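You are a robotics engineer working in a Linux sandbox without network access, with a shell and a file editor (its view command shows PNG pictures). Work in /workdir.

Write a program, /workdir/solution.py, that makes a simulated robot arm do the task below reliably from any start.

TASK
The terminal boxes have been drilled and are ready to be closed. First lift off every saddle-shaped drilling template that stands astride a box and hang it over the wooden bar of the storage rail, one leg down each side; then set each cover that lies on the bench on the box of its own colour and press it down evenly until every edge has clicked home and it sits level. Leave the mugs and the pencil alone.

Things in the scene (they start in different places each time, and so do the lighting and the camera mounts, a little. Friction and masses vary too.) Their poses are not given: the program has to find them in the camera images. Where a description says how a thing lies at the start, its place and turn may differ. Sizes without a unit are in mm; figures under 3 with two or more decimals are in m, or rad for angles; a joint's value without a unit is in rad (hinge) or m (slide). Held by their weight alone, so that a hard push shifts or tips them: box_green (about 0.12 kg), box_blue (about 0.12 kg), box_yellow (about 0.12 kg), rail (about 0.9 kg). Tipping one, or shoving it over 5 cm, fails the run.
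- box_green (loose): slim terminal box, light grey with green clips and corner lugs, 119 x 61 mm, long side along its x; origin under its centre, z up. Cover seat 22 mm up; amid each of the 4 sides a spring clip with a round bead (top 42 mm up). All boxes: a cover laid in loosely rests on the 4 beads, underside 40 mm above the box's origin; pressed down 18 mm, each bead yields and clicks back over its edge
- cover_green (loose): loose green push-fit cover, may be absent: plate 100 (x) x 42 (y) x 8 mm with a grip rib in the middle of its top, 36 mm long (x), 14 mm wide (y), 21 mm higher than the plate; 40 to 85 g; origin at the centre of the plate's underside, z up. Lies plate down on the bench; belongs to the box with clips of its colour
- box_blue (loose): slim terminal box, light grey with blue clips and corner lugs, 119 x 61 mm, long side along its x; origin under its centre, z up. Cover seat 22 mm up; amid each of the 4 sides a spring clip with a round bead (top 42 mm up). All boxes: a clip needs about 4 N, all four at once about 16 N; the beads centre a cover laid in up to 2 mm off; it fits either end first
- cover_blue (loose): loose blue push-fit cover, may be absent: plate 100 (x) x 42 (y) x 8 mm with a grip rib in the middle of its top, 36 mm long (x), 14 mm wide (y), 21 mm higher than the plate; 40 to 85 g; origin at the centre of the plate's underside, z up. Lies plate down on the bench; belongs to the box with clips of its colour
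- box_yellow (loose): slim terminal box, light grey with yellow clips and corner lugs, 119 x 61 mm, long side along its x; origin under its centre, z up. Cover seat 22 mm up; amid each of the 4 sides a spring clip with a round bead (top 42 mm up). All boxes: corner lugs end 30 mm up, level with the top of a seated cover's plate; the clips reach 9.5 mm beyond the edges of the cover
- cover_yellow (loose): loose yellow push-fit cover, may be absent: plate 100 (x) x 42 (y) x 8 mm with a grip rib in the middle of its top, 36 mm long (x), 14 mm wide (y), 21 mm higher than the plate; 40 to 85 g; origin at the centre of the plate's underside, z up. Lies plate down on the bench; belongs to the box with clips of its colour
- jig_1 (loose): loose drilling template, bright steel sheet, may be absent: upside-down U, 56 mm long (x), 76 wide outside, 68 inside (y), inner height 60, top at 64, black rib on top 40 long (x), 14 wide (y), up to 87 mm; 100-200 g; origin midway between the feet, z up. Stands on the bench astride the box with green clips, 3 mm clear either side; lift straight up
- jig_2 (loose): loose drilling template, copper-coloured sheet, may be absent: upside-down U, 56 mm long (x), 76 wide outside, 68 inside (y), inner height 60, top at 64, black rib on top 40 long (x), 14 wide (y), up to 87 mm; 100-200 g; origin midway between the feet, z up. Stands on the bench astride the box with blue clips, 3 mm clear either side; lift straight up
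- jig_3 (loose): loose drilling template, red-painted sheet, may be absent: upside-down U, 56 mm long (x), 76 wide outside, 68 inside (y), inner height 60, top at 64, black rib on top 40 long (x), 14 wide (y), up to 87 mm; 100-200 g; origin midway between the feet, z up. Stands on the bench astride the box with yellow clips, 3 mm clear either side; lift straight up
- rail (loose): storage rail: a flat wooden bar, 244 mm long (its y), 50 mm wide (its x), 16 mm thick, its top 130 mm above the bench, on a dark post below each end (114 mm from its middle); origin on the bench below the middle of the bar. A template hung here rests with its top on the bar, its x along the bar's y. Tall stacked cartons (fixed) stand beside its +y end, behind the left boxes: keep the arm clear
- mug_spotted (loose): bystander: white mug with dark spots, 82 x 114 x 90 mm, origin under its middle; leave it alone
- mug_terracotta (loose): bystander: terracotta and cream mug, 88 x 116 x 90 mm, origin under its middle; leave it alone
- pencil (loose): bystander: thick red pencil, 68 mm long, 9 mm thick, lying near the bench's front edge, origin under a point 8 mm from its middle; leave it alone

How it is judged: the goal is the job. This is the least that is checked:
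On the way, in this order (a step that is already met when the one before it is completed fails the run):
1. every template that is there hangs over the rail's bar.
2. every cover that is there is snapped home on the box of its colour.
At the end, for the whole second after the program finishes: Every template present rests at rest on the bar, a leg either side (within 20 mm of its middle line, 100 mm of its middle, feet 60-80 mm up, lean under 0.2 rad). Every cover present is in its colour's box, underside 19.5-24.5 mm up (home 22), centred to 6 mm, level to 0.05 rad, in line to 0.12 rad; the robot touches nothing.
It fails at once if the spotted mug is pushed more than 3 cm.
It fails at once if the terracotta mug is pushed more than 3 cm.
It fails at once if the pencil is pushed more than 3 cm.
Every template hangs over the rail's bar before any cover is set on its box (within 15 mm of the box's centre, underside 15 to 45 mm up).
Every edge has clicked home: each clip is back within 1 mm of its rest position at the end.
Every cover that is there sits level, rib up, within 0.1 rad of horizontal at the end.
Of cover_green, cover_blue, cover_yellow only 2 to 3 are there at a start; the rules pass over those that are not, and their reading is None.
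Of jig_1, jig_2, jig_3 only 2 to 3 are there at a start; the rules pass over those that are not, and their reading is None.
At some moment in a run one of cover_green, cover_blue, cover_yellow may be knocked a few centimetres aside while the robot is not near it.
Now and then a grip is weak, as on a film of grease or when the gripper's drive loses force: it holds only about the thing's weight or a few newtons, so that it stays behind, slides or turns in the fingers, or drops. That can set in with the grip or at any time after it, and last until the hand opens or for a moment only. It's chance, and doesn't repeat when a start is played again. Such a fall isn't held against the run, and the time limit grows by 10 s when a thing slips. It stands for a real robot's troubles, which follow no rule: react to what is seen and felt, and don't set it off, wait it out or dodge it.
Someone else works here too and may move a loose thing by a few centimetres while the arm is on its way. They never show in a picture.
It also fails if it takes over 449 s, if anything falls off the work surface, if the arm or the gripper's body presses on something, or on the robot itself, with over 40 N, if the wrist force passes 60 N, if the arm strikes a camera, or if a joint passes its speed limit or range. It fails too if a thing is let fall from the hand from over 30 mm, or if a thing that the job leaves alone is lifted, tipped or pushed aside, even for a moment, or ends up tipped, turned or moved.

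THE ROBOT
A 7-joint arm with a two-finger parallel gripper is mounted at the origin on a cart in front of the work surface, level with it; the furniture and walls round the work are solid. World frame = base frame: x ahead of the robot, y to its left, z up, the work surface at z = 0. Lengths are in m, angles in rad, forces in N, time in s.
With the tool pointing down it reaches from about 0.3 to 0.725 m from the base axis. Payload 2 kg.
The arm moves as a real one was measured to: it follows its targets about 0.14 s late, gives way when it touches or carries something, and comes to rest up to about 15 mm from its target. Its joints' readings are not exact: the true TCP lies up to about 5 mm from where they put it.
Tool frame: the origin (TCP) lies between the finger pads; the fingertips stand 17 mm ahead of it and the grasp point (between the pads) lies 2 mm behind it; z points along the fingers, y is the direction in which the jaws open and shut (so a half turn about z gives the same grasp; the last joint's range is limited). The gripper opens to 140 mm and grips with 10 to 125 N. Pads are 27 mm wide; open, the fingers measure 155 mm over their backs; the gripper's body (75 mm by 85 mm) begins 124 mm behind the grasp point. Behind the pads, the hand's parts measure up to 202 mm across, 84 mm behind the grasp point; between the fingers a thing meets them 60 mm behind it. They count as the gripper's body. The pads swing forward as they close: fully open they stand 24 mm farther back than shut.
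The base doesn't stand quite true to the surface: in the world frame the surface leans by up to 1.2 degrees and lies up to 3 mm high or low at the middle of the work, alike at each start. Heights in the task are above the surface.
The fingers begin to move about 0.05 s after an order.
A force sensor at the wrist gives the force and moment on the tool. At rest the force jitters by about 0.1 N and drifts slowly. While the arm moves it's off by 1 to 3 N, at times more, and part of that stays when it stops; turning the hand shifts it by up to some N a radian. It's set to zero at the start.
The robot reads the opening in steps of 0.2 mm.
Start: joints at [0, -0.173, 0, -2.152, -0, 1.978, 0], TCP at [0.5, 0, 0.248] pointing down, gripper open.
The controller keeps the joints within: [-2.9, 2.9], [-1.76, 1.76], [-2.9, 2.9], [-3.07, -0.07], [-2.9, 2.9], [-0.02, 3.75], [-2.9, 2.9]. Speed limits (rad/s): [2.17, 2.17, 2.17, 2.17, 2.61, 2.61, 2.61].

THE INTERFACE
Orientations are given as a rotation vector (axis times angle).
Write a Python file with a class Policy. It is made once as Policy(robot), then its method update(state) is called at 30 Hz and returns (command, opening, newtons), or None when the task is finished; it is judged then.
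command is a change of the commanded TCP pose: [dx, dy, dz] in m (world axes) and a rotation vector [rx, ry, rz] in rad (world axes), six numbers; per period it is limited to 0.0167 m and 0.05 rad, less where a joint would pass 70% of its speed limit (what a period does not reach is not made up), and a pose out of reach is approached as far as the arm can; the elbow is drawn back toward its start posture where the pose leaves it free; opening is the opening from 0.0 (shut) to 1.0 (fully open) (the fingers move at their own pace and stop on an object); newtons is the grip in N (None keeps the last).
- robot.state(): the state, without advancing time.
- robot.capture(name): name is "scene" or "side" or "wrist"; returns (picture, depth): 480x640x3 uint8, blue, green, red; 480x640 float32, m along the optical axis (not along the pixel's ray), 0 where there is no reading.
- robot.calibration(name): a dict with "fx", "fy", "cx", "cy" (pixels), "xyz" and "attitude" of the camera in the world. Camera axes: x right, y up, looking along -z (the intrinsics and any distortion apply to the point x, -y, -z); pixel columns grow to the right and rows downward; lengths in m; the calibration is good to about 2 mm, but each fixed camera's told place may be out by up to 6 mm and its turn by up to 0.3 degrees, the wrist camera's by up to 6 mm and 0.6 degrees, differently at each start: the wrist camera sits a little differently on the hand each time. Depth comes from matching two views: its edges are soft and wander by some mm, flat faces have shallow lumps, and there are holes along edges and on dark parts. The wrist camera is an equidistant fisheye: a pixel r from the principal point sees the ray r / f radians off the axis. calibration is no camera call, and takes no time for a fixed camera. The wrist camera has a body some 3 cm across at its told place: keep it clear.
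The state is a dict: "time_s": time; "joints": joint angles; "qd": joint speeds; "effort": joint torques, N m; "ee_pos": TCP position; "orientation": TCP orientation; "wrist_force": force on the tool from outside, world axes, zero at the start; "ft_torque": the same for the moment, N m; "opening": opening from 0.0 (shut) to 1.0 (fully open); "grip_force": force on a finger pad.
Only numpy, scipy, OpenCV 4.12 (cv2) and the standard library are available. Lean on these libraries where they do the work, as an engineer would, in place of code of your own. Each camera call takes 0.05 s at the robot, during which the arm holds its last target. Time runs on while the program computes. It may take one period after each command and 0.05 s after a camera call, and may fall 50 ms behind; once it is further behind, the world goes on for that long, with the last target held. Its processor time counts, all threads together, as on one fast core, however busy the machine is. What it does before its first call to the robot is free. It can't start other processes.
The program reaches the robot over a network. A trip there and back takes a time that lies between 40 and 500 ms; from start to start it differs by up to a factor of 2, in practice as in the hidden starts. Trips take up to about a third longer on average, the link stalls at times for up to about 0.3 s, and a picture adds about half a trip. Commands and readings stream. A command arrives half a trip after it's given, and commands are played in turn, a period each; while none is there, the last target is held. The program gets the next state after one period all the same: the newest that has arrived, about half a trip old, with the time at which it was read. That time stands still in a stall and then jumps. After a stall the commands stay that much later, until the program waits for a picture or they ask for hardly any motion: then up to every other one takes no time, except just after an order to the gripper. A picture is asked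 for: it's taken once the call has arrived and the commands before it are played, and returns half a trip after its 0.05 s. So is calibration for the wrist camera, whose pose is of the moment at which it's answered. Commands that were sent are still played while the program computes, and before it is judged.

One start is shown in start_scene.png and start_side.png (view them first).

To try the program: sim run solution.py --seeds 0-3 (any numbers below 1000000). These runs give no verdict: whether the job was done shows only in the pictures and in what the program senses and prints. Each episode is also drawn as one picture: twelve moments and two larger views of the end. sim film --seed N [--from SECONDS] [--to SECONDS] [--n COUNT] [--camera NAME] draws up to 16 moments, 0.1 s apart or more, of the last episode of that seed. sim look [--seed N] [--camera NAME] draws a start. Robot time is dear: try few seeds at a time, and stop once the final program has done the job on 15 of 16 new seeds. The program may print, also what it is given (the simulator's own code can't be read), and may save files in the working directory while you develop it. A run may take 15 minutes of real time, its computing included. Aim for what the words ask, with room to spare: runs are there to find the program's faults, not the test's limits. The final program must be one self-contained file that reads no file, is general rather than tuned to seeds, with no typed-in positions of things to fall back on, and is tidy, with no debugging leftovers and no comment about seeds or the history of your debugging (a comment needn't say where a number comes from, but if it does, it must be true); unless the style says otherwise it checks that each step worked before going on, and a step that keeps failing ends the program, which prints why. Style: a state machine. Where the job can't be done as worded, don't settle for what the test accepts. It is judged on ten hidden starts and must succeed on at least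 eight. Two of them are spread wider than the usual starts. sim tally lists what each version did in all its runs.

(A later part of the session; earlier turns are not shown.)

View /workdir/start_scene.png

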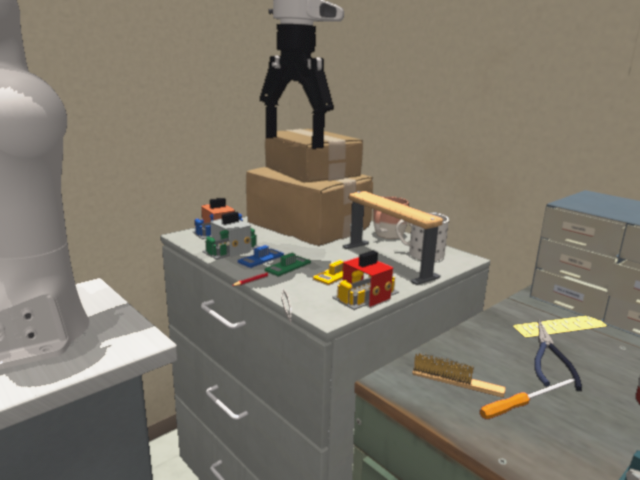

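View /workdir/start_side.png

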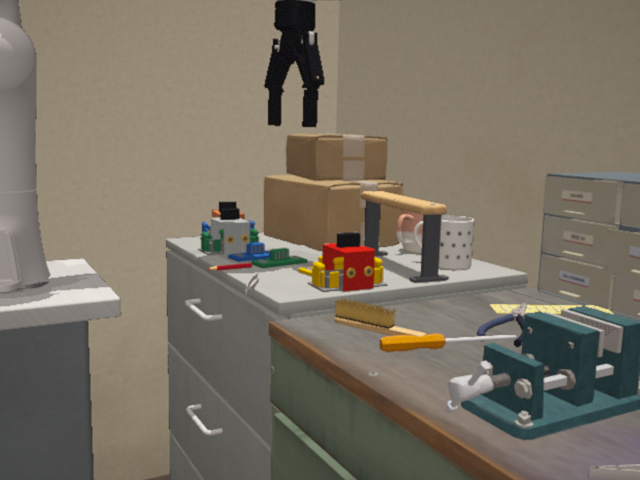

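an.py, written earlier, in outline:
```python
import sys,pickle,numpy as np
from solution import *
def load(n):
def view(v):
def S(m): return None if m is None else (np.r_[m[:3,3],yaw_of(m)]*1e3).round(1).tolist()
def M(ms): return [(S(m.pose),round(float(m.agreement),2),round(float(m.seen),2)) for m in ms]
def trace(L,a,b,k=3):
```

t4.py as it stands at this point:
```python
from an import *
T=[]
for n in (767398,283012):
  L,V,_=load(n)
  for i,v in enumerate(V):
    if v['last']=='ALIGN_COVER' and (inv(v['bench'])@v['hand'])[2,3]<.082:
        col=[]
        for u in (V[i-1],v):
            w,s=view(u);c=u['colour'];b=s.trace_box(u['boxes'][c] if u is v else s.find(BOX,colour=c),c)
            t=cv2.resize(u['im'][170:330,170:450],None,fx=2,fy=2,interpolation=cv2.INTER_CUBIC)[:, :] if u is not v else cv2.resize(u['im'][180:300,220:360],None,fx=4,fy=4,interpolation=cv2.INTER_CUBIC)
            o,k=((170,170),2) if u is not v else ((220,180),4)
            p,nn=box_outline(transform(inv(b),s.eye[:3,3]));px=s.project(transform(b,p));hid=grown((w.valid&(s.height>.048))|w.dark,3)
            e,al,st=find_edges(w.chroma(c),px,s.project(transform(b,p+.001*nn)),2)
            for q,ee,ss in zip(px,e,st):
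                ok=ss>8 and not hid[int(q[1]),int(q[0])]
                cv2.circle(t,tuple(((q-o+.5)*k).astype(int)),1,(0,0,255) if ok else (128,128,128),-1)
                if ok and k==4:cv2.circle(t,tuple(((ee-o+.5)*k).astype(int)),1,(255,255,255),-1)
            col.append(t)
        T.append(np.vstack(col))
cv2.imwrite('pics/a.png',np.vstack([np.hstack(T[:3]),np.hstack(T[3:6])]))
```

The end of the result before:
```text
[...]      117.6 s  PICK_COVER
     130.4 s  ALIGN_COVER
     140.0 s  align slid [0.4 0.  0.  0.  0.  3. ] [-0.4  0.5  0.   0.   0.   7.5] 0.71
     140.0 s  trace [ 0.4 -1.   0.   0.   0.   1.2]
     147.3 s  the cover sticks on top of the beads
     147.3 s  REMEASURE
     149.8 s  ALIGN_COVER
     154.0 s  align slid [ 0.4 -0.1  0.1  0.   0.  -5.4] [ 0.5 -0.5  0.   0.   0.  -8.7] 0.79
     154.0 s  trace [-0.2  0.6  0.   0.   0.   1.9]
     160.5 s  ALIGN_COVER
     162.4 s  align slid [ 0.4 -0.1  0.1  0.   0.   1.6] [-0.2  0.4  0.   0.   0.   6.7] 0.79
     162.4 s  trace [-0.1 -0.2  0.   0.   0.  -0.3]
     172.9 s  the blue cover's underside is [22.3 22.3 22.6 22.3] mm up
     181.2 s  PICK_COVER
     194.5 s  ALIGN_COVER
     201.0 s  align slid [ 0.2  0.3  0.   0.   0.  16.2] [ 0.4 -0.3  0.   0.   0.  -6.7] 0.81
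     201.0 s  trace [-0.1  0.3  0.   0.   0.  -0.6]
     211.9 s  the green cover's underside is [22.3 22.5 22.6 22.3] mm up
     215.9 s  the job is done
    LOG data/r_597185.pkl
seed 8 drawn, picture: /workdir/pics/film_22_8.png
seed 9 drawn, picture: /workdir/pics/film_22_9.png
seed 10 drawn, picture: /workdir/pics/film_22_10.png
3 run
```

```bash
cd /workdir; python3 an.py 597185 t 132.5 146 8; python3 an.py 597185 t 154 162 10; cat > t4.py <<'E'
from an import *
T=[]
L,V,_=load(597185)
for v in V:
    if v['t']>120 and v['t']<165 and v['last'] in('ALIGN_COVER','REMEASURE') or (v['last']=='MEASURE_BOX' and 110<v['t']<120) or 129<v['t']<131:
        w,s=view(v);c=v['colour'];b0=s.find(BOX,colour=c);b=s.trace_box(b0,c);h=find_held(w,COVER,c)
        print(v['t'],S(b0),S(b),S(h),S(inv(v['bench'])@v['hand']))
        o,k=(215,180),4;t=cv2.resize(v['im'][180:310,215:365],None,fx=4,fy=4,interpolation=cv2.INTER_CUBIC)
        if b is not None:
          p,nn=box_outline(transform(inv(b),s.eye[:3,3]));px=s.project(transform(b,p))
          for q in px: cv2.circle(t,tuple(((q-o+.5)*k).astype(int)),1,(0,0,255),-1)
        T.append(t)
cv2.imwrite('pics/a.png',np.vstack([np.hstack(T[:3]),np.hstack(T[3:6])]))
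E
python3 t4.py
```

View /workdir/pics/a.png

```text
132.53 p [ 488.2 -117.3   82.7] err [   4.9 -100.7   -4.4    5.6   -3.6    6.0] bias [  1.0 -23.7   0.7   0.4  -0.4   1.2] F [ 0.4 -0.4  0.5] gap 10.9 60
132.78 p [ 488.2 -181.1   83.2] err [  4.8 -36.9  -6.4   9.8  -5.4   0.9] bias [  3.0 -48.3   1.3   1.6  -1.0   2.2] F [-0.4  0.4 -1.3] gap 10.9 60
133.06 p [ 490.4 -217.2   81.1] err [ 2.6 -0.8 -4.3 11.0 -9.2 -2.3] bias [  4.5 -53.5  -0.4   3.1  -2.1   1.8] F [ 0.0  0.1 -0.9] gap 10.9 60
133.32 p [ 492.9 -240.2   76.9] err [ 0.1 22.2 -0.1  7.8 -6.5 -8.1] bias [  4.8 -49.4  -1.3   4.3  -3.1  -0.7] F [-1.8 -0.5 -0.6] gap 10.9 60
133.58 p [ 493.7 -267.5   73.8] err [-0.6 49.5  3.0  9.3 -9.3 -5.8] bias [  4.8 -33.4  -0.5   5.6  -4.3  -3.5] F [ 0.0 -0.6 -0.9] gap 10.9 60
133.85 p [ 496.1 -272.0   71.9] err [-3.0 54.1  5.0  8.2 -8.4 -5.4] bias [  3.9 -11.6   1.2   6.9  -5.5  -5.6] F [-0.5  0.1 -0.5] gap 10.9 60
134.12 p [ 497.8 -266.3   70.2] err [-4.7 48.3  6.6  4.7 -7.2 -6.0] bias [ 2.3  9.3  3.5  7.8 -6.6 -8.2] F [-0.4 -1.6 -0.7] gap 10.9 60
134.39 p [ 499.4 -249.4   69.4] err [-6.3 31.4  7.5 -2.1 -5.1 -1.5] bias [-0.0 25.4  6.5  8.0 -7.5 -9.7] F [-0.1 -0.2 -0.9] gap 10.9 60
134.66 p [ 498.7 -227.3   71.8] err [-5.7  9.4  5.0 -9.7 -1.3  3.7] bias [-2.5 33.3  9.1  7.1 -7.9 -9.1] F [0.0 0.1 0.3] gap 10.9 60
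134.93 p [ 496.9 -206.3   74.7] err [ -3.8 -11.7   2.1 -14.4   0.9   8.0] bias [-4.4 32.3 10.4  5.3 -7.9 -6.6] F [-0.1 -0.3  0.1] gap 10.9 60
135.19 p [ 494.4 -190.1   77.9] err [ -1.3 -27.9  -1.1 -16.9   2.4   9.9] bias [-5.4 23.6 10.6  3.0 -7.6 -2.8] F [ 0.3 -0.4  0.3] gap 10.9 60
135.46 p [ 491.3 -183.6   80.7] err [  1.7 -34.4  -3.8 -17.5   3.8   9.9] bias [-5.3 10.6  9.5  0.6 -7.2  1.3] F [-0.3 -0.4 -0.4] gap 10.9 60
135.70 p [ 490.1 -183.6   82.0] err [  2.9 -34.4  -5.1 -15.4   4.6   7.8] bias [-4.2 -3.4  7.6 -1.8 -6.6  4.8] F [ 0.2 -0.6 -0.7] gap 10.9 60
135.99 p [ 489.2 -189.2   82.7] err [  3.8 -28.8  -5.9 -12.1   5.6   2.1] bias [ -2.8 -16.5   5.4  -3.7  -5.9   6.7] F [ 0.1 -0.1 -0.6] gap 10.9 60
136.25 p [ 488.8 -202.3   83.1] err [  4.2 -15.6  -6.2  -8.5   7.9  -1.5] bias [ -1.2 -25.3   2.8  -5.1  -4.9   6.7] F [-0.5  0.3 -0.1] gap 10.9 60
136.53 p [ 489.9 -217.0   80.6] err [ 3.1 -1.0 -3.8 -5.8  7.5 -4.7] bias [  0.3 -28.2   0.8  -6.1  -3.8   5.3] F [-0.1 -0.3 -0.3] gap 10.9 60
136.79 p [ 491.7 -229.6   78.1] err [ 1.3 11.7 -1.3 -3.6  6.9 -6.0] bias [  1.2 -25.7  -0.2  -6.7  -2.8   3.0] F [ 0.1 -0.7 -0.8] gap 10.9 60
137.06 p [ 493.6 -237.8   75.4] err [-0.6 19.8  1.4 -2.2  5.6 -5.5] bias [  1.3 -18.9  -0.1  -7.1  -1.9   0.6] F [ 0.1 -0.4 -0.4] gap 10.9 60
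137.32 p [ 495.1 -240.2   73.2] err [-2.0 22.3  3.6 -2.0  3.6 -4.4] bias [  0.7 -10.1   1.0  -7.4  -1.2  -1.3] F [-0.0 -0.2 -0.8] gap 10.9 60
137.59 p [ 494.8 -239.9   72.4] err [-1.8 21.9  4.4 -1.8  2.0 -2.3] bias [-0.0 -1.1  2.7 -7.7 -0.9 -2.7] F [-0.6 -0.1 -0.2] gap 10.9 60
137.86 p [ 495.6 -234.1   71.0] err [-2.6 16.1  5.8 -2.4 -0.3  0.8] bias [-0.9  6.6  4.8 -8.0 -0.8 -2.9] F [ 0.1 -0.1 -0.7] gap 10.9 60
138.12 p [ 495.3 -225.9   71.6] err [-2.3  7.9  5.3 -3.2 -1.6  3.1] bias [-2.0 11.4  7.1 -8.4 -0.9 -2.2] F [-0.3 -0.4 -0.3] gap 10.9 60
138.39 p [ 494.3 -217.7   73.8] err [-1.3 -0.3  3.0 -3.1 -1.2  4.9] bias [-2.7 12.8  8.8 -8.8 -1.1 -0.5] F [-0.0 -1.5 -0.0] gap 10.9 60
138.66 p [ 493.6 -210.1   76.0] err [-0.6 -7.9  0.8 -2.7 -0.3  4.7] bias [-3.0 10.9  9.5 -9.2 -1.2  1.5] F [ 0.1 -0.6 -0.5] gap 10.9 60
138.92 p [ 492.7 -205.9   78.2] err [  0.3 -12.1  -1.4  -2.4   0.8   3.6] bias [-3.1  6.7  9.3 -9.6 -1.2  3.2] F [ 0.6 -0.4 -0.6] gap 10.9 60
139.19 p [ 491.5 -205.0   80.2] err [  1.5 -13.0  -3.3  -1.8   0.2   2.0] bias [-3.1  6.1  9.2 -9.6 -1.2  3.4] F [-0.1 -0.5 -1.0] gap 10.9 60
140.18 p [ 491.7 -206.7   81.3] err [  1.2 -11.6  -8.9  -2.4   0.7  -0.7] bias [-2.8  3.8  8.3 -9.6 -1.1  3.0] F [-0.1 -0.4 -0.5] gap 10.9 60
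140.43 p [ 491.7 -206.7   81.3] err [  1.2 -11.6  -8.9  -2.4   0.7  -0.8] bias [-2.3 -0.8  6.5 -9.7 -1.0  2.3] F [-0.1 -0.3 -0.6] gap 10.9 60
140.69 p [ 491.9 -208.6   79.0] err [ 1.1 -9.7 -6.6 -0.2  1.1 -1.5] bias [-1.8 -5.2  3.3 -9.8 -0.8  1.7] F [ 0.4 -0.5 -0.5] gap 10.9 60
140.97 p [ 491.6 -212.3   74.8] err [ 1.4 -6.1 -2.4  0.2 -0.5 -1.4] bias [-1.2 -8.3  1.8 -9.8 -0.8  1.1] F [ 0.2  0.2 -0.3] gap 10.9 60
141.23 p [ 492.2 -216.5   72.4] err [ 0.7 -1.9  0.1  0.9 -0.3 -1.1] bias [-0.8 -9.8  1.4 -9.7 -0.9  0.6] F [-0.1 -0.5 -0.3] gap 10.9 60
141.51 p [ 492.8 -220.0   70.3] err [ 0.1  1.6 -0.1  1.0 -0.8 -0.2] bias [-0.7 -9.6  1.4 -9.6 -1.0  0.4] F [ 0.2 -0.1 -0.9] gap 10.9 60
141.78 p [ 493.5 -221.6   69.9] err [-0.5  3.3 -2.5  1.1 -0.7  0.4] bias [-0.7 -8.5  1.4 -9.4 -1.1  0.5] F [ 0.1 -0.1 -0.0] gap 10.9 60
142.03 p [ 493.8 -221.9   68.4] err [-0.8  3.6 -4.0  1.3 -0.3  0.7] bias [-1.0 -7.1  1.4 -9.3 -1.1  0.8] F [-1.1  0.2  2.8] gap 10.9 61
142.31 p [ 494.4 -222.2   68.4] err [-1.4  3.9 -7.0  2.4  1.8  0.7] bias [-1.5 -5.6  1.4 -9.0 -1.0  1.1] F [-1.0 -0.3  2.9] gap 10.9 61
142.57 p [ 494.8 -222.4   68.2] err [-1.8  4.0 -9.7  3.2  3.7  0.7] bias [-2.1 -4.0  1.4 -8.6 -0.6  1.4] F [-1.1 -0.2  5.1] gap 10.9 61
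142.84 p [ 495.2 -222.6   68.1] err [ -2.2   4.2 -12.6   4.0   5.5   0.6] bias [-3.0 -2.3  1.4 -8.1  0.1  1.7] F [-1.7  0.3  7.5] gap 10.9 61
143.11 p [ 495.3 -222.6   68.0] err [ -2.3   4.3 -15.4   4.3   6.2   1.1] bias [-3.9 -0.6  1.4 -7.5  0.9  2.0] F [-2.5  0.6 10.6] gap 10.9 61
143.38 p [ 495.5 -222.6   67.9] err [ -2.5   4.2 -18.2   4.6   7.0   1.9] bias [-4.9  1.1  1.4 -6.8  1.9  2.6] F [-3.4  0.2 13.3] gap 10.9 62
143.63 p [ 495.6 -222.5   67.8] err [ -2.6   4.2 -21.0   4.8   7.6   2.5] bias [-5.9  2.8  1.4 -6.2  2.9  3.5] F [-4.2  0.1 16.1] gap 10.9 62
143.91 p [ 495.6 -222.4   67.7] err [ -2.6   4.0 -23.9   5.6   9.5   2.8] bias [-7.0  4.5  1.4 -5.4  4.1  4.7] F [-4.5 -0.2 17.8] gap 10.9 62
144.16 p [ 495.5 -222.3   67.6] err [ -2.5   4.0 -26.7   6.7  12.1   3.1] bias [-8.0  6.1  1.4 -4.5  5.6  5.9] F [-4.5 -0.4 19.2] gap 10.9 62
144.43 p [ 495.4 -222.2   67.5] err [ -2.4   3.8 -29.5   8.5  14.4   2.6] bias [-9.0  7.7  1.4 -3.5  7.5  7.1] F [-4.7 -1.0 20.7] gap 10.9 62
144.70 p [ 495.3 -222.1   67.4] err [ -2.3   3.7 -32.3  10.3  16.3   2.0] bias [-10.0   9.3   1.4  -2.1   9.8   8.0] F [-4.8 -1.2 22.1] gap 10.9 63
144.97 p [ 495.2 -222.0   67.3] err [ -2.2   3.6 -35.2  11.9  17.8   1.2] bias [-10.9  10.8   1.4  -0.5  12.2   8.6] F [-5.0 -1.7 23.8] gap 10.9 63
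145.23 p [ 495.1 -221.9   67.2] err [ -2.2   3.5 -38.0  13.0  18.8   0.5] bias [-11.8  12.2   1.4   1.3  14.8   8.9] F [-5.2 -1.8 25.3] gap 10.9 63
145.51 p [ 495.1 -221.9   67.1] err [ -2.1   3.5 -40.9  13.9  19.6   0.0] bias [-12.6  13.6   1.4   3.2  17.6   9.0] F [-5.6 -2.1 26.9] gap 10.9 63
145.77 p [ 495.0 -221.8   67.0] err [ -2.1   3.4 -43.7  14.4  20.2  -0.0] bias [-13.5  15.0   1.4   5.2  20.4   9.0] F [-5.9 -2.3 28.5] gap 10.9 63
154.06 p [ 490.9 -215.3   78.0] err [ 1.3 -3.4 -3.5  1.0 -2.0  0.9] bias [ 0.0  6.4  6.9  5.1 -7.4 -5.5] F [ 0.1 -0.7 -0.6] gap 10.9 60
154.40 p [ 490.9 -215.2   78.0] err [ 1.5 -3.4 -5.6  0.7 -2.0  1.9] bias [ 0.6  4.6  6.2  5.3 -7.7 -5.6] F [ 0.1 -0.7 -0.5] gap 10.9 60
154.73 p [ 491.0 -215.1   75.6] err [ 1.3 -3.5 -3.2  1.1 -1.1  1.5] bias [ 1.3  2.8  3.9  5.5 -8.0 -4.8] F [-0.0 -0.3 -0.6] gap 10.9 60
155.07 p [ 491.4 -215.3   73.8] err [ 0.9 -3.3 -1.4  1.3 -0.8  1.5] bias [ 1.9  1.1  2.8  5.7 -8.2 -4.0] F [-0.2 -0.5 -0.4] gap 10.9 60
155.40 p [ 492.4 -215.8   72.0] err [-0.1 -2.9  0.4  1.3 -0.8  0.1] bias [ 2.1 -0.5  2.6  5.9 -8.3 -3.6] F [-0.4 -0.4 -0.6] gap 10.9 60
155.73 p [ 493.5 -216.2   71.2] err [-1.2 -2.4  1.2  1.3 -0.8 -1.8] bias [ 1.8 -1.8  3.1  6.1 -8.4 -4.1] F [-0.5 -0.4 -0.5] gap 10.9 60
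156.07 p [ 494.1 -217.1   71.2] err [-1.8 -1.5  1.1  1.7 -0.3 -2.5] bias [ 1.0 -2.9  3.7  6.4 -8.6 -5.3] F [-0.3 -0.3 -0.3] gap 10.9 60
156.38 p [ 493.8 -218.6   71.5] err [-1.4  0.0  0.9  1.9  0.2 -1.6] bias [ 0.2 -3.2  4.2  6.7 -8.5 -6.3] F [-0.2 -0.7 -0.6] gap 10.9 60
156.73 p [ 493.2 -219.8   71.4] err [-0.9  1.1  1.0  1.5  0.3 -0.2] bias [-0.4 -2.8  4.7  7.0 -8.5 -6.8] F [ 0.1 -0.6 -0.5] gap 10.9 60
157.06 p [ 493.1 -220.0   71.4] err [-0.7  1.4  1.0  1.1  0.4  0.5] bias [-0.8 -2.2  5.2  7.2 -8.4 -6.7] F [-0.0 -0.6 -0.3] gap 10.9 60
157.40 p [ 493.0 -219.9   71.4] err [-0.6  1.3  1.0  0.7  0.1  0.9] bias [-1.1 -1.5  5.7  7.4 -8.4 -6.3] F [-0.0 -0.4 -0.5] gap 10.9 60
157.72 p [ 492.8 -219.8   71.8] err [-0.4  1.2  0.6  0.4 -0.1  1.0] bias [-1.4 -0.8  6.1  7.5 -8.4 -5.8] F [-0.0 -0.4 -0.3] gap 10.9 60
158.07 p [ 492.4 -219.6   72.4] err [-0.0  0.9  0.0  0.3  0.0  1.1] bias [-1.5 -0.3  6.3  7.6 -8.4 -5.2] F [-0.4 -0.4 -0.5] gap 10.9 60
158.40 p [ 491.9 -219.4   72.7] err [ 0.4  0.7 -0.3  0.3  0.0  1.1] bias [-1.4  0.1  6.2  7.6 -8.4 -4.7] F [-0.2 -0.3 -0.4] gap 10.9 60
158.71 p [ 491.7 -219.2   72.8] err [ 0.7  0.6 -0.4  0.2 -0.1  1.2] bias [-1.0  0.4  6.0  7.7 -8.4 -4.1] F [-0.1 -0.2 -0.3] gap 10.9 60
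159.07 p [ 491.6 -219.2   72.7] err [ 0.8  0.6 -0.3  0.2 -0.1  1.1] bias [-0.7  0.7  5.8  7.7 -8.4 -3.5] F [-0.2 -0.3 -0.4] gap 10.9 60
159.40 p [ 491.6 -219.2   72.7] err [ 0.8  0.6 -0.3  0.2 -0.2  1.2] bias [-0.3  1.0  5.6  7.7 -8.4 -2.9] F [-0.2 -0.2 -0.4] gap 10.9 60
159.72 p [ 491.6 -219.2   72.7] err [ 0.8  0.6 -0.3  0.2 -0.2  1.1] bias [ 0.1  1.3  5.5  7.8 -8.5 -2.3] F [-0.3 -0.2 -0.4] gap 10.9 60
160.07 p [ 491.6 -219.2   72.7] err [ 0.7  0.6 -0.4  0.2 -0.1  1.1] bias [ 0.5  1.7  5.3  7.8 -8.5 -1.8] F [-0.2 -0.3 -0.3] gap 10.9 60
160.40 p [ 491.6 -219.2   72.7] err [ 0.7  0.5 -0.3  0.2 -0.2  1.0] bias [ 0.9  1.9  5.2  7.8 -8.5 -1.2] F [-0.3 -0.3 -0.4] gap 10.9 60
160.73 p [ 491.8 -218.8   72.7] err [ 0.6  0.2 11.2  0.1 -0.2  0.3] bias [ 0.0  0.1  0.2  0.3 -0.3 -0.0] F [-0.3 -0.4 -0.5] gap 10.9 60
161.07 p [ 491.9 -218.6   73.2] err [ 0.5 -0.1  3.6 -0.4 -1.1 -0.1] bias [ 0.1 -0.0  1.4 -0.0 -0.0 -0.0] F [-0.0 -0.0 -1.2] gap 10.9 60
161.39 p [ 493.1 -219.1   78.4] err [-0.8  0.5 -2.0 -1.3 -2.9 -0.1] bias [ 0.1  0.1  4.5 -0.3 -0.6 -0.1] F [-0.1 -0.5 -0.2] gap 10.9 60
161.73 p [ 491.6 -218.5   76.0] err [ 0.7 -0.1  0.4 -2.3 -5.4 -0.1] bias [ 0.0  0.1  4.4 -0.3 -0.7 -0.1] F [-0.3 -0.5 -0.5] gap 10.9 60
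117.5667 [492.6, -217.5, 0.0, 0.8] [493.4, -217.8, 0.0, 6.6] None [493.3, -215.9, 102.0, 23.3]
130.3583 [492.5, -213.5, 0.0, 1.8] [492.6, -216.5, 0.0, 2.8] [0.4, 0.1, -26.5, -1.1] [521.2, -36.3, 42.3, -13.8]
139.9917 [493.5, -217.5, 0.0, 0.9] [493.0, -218.4, 0.0, 34.1] [0.8, 0.2, -26.5, 1.8] [491.7, -206.8, 80.5, 9.6]
149.8167 [492.5, -217.5, 0.0, 1.1] [492.5, -218.5, 0.0, 6.6] [0.5, 0.3, -26.6, 3.5] [489.0, -157.9, 78.4, 9.1]
153.9667 [492.5, -218.5, 0.0, -0.4] [493.0, -218.4, 0.0, 29.9] [0.9, 0.2, -26.5, -1.9] [490.9, -215.3, 77.3, 3.1]
162.4333 [492.6, -218.5, 0.0, 4.2] [492.2, -218.3, 0.0, -12.4] [0.9, 0.3, -26.5, 5.1] [491.6, -218.6, 75.2, 5.0]
```

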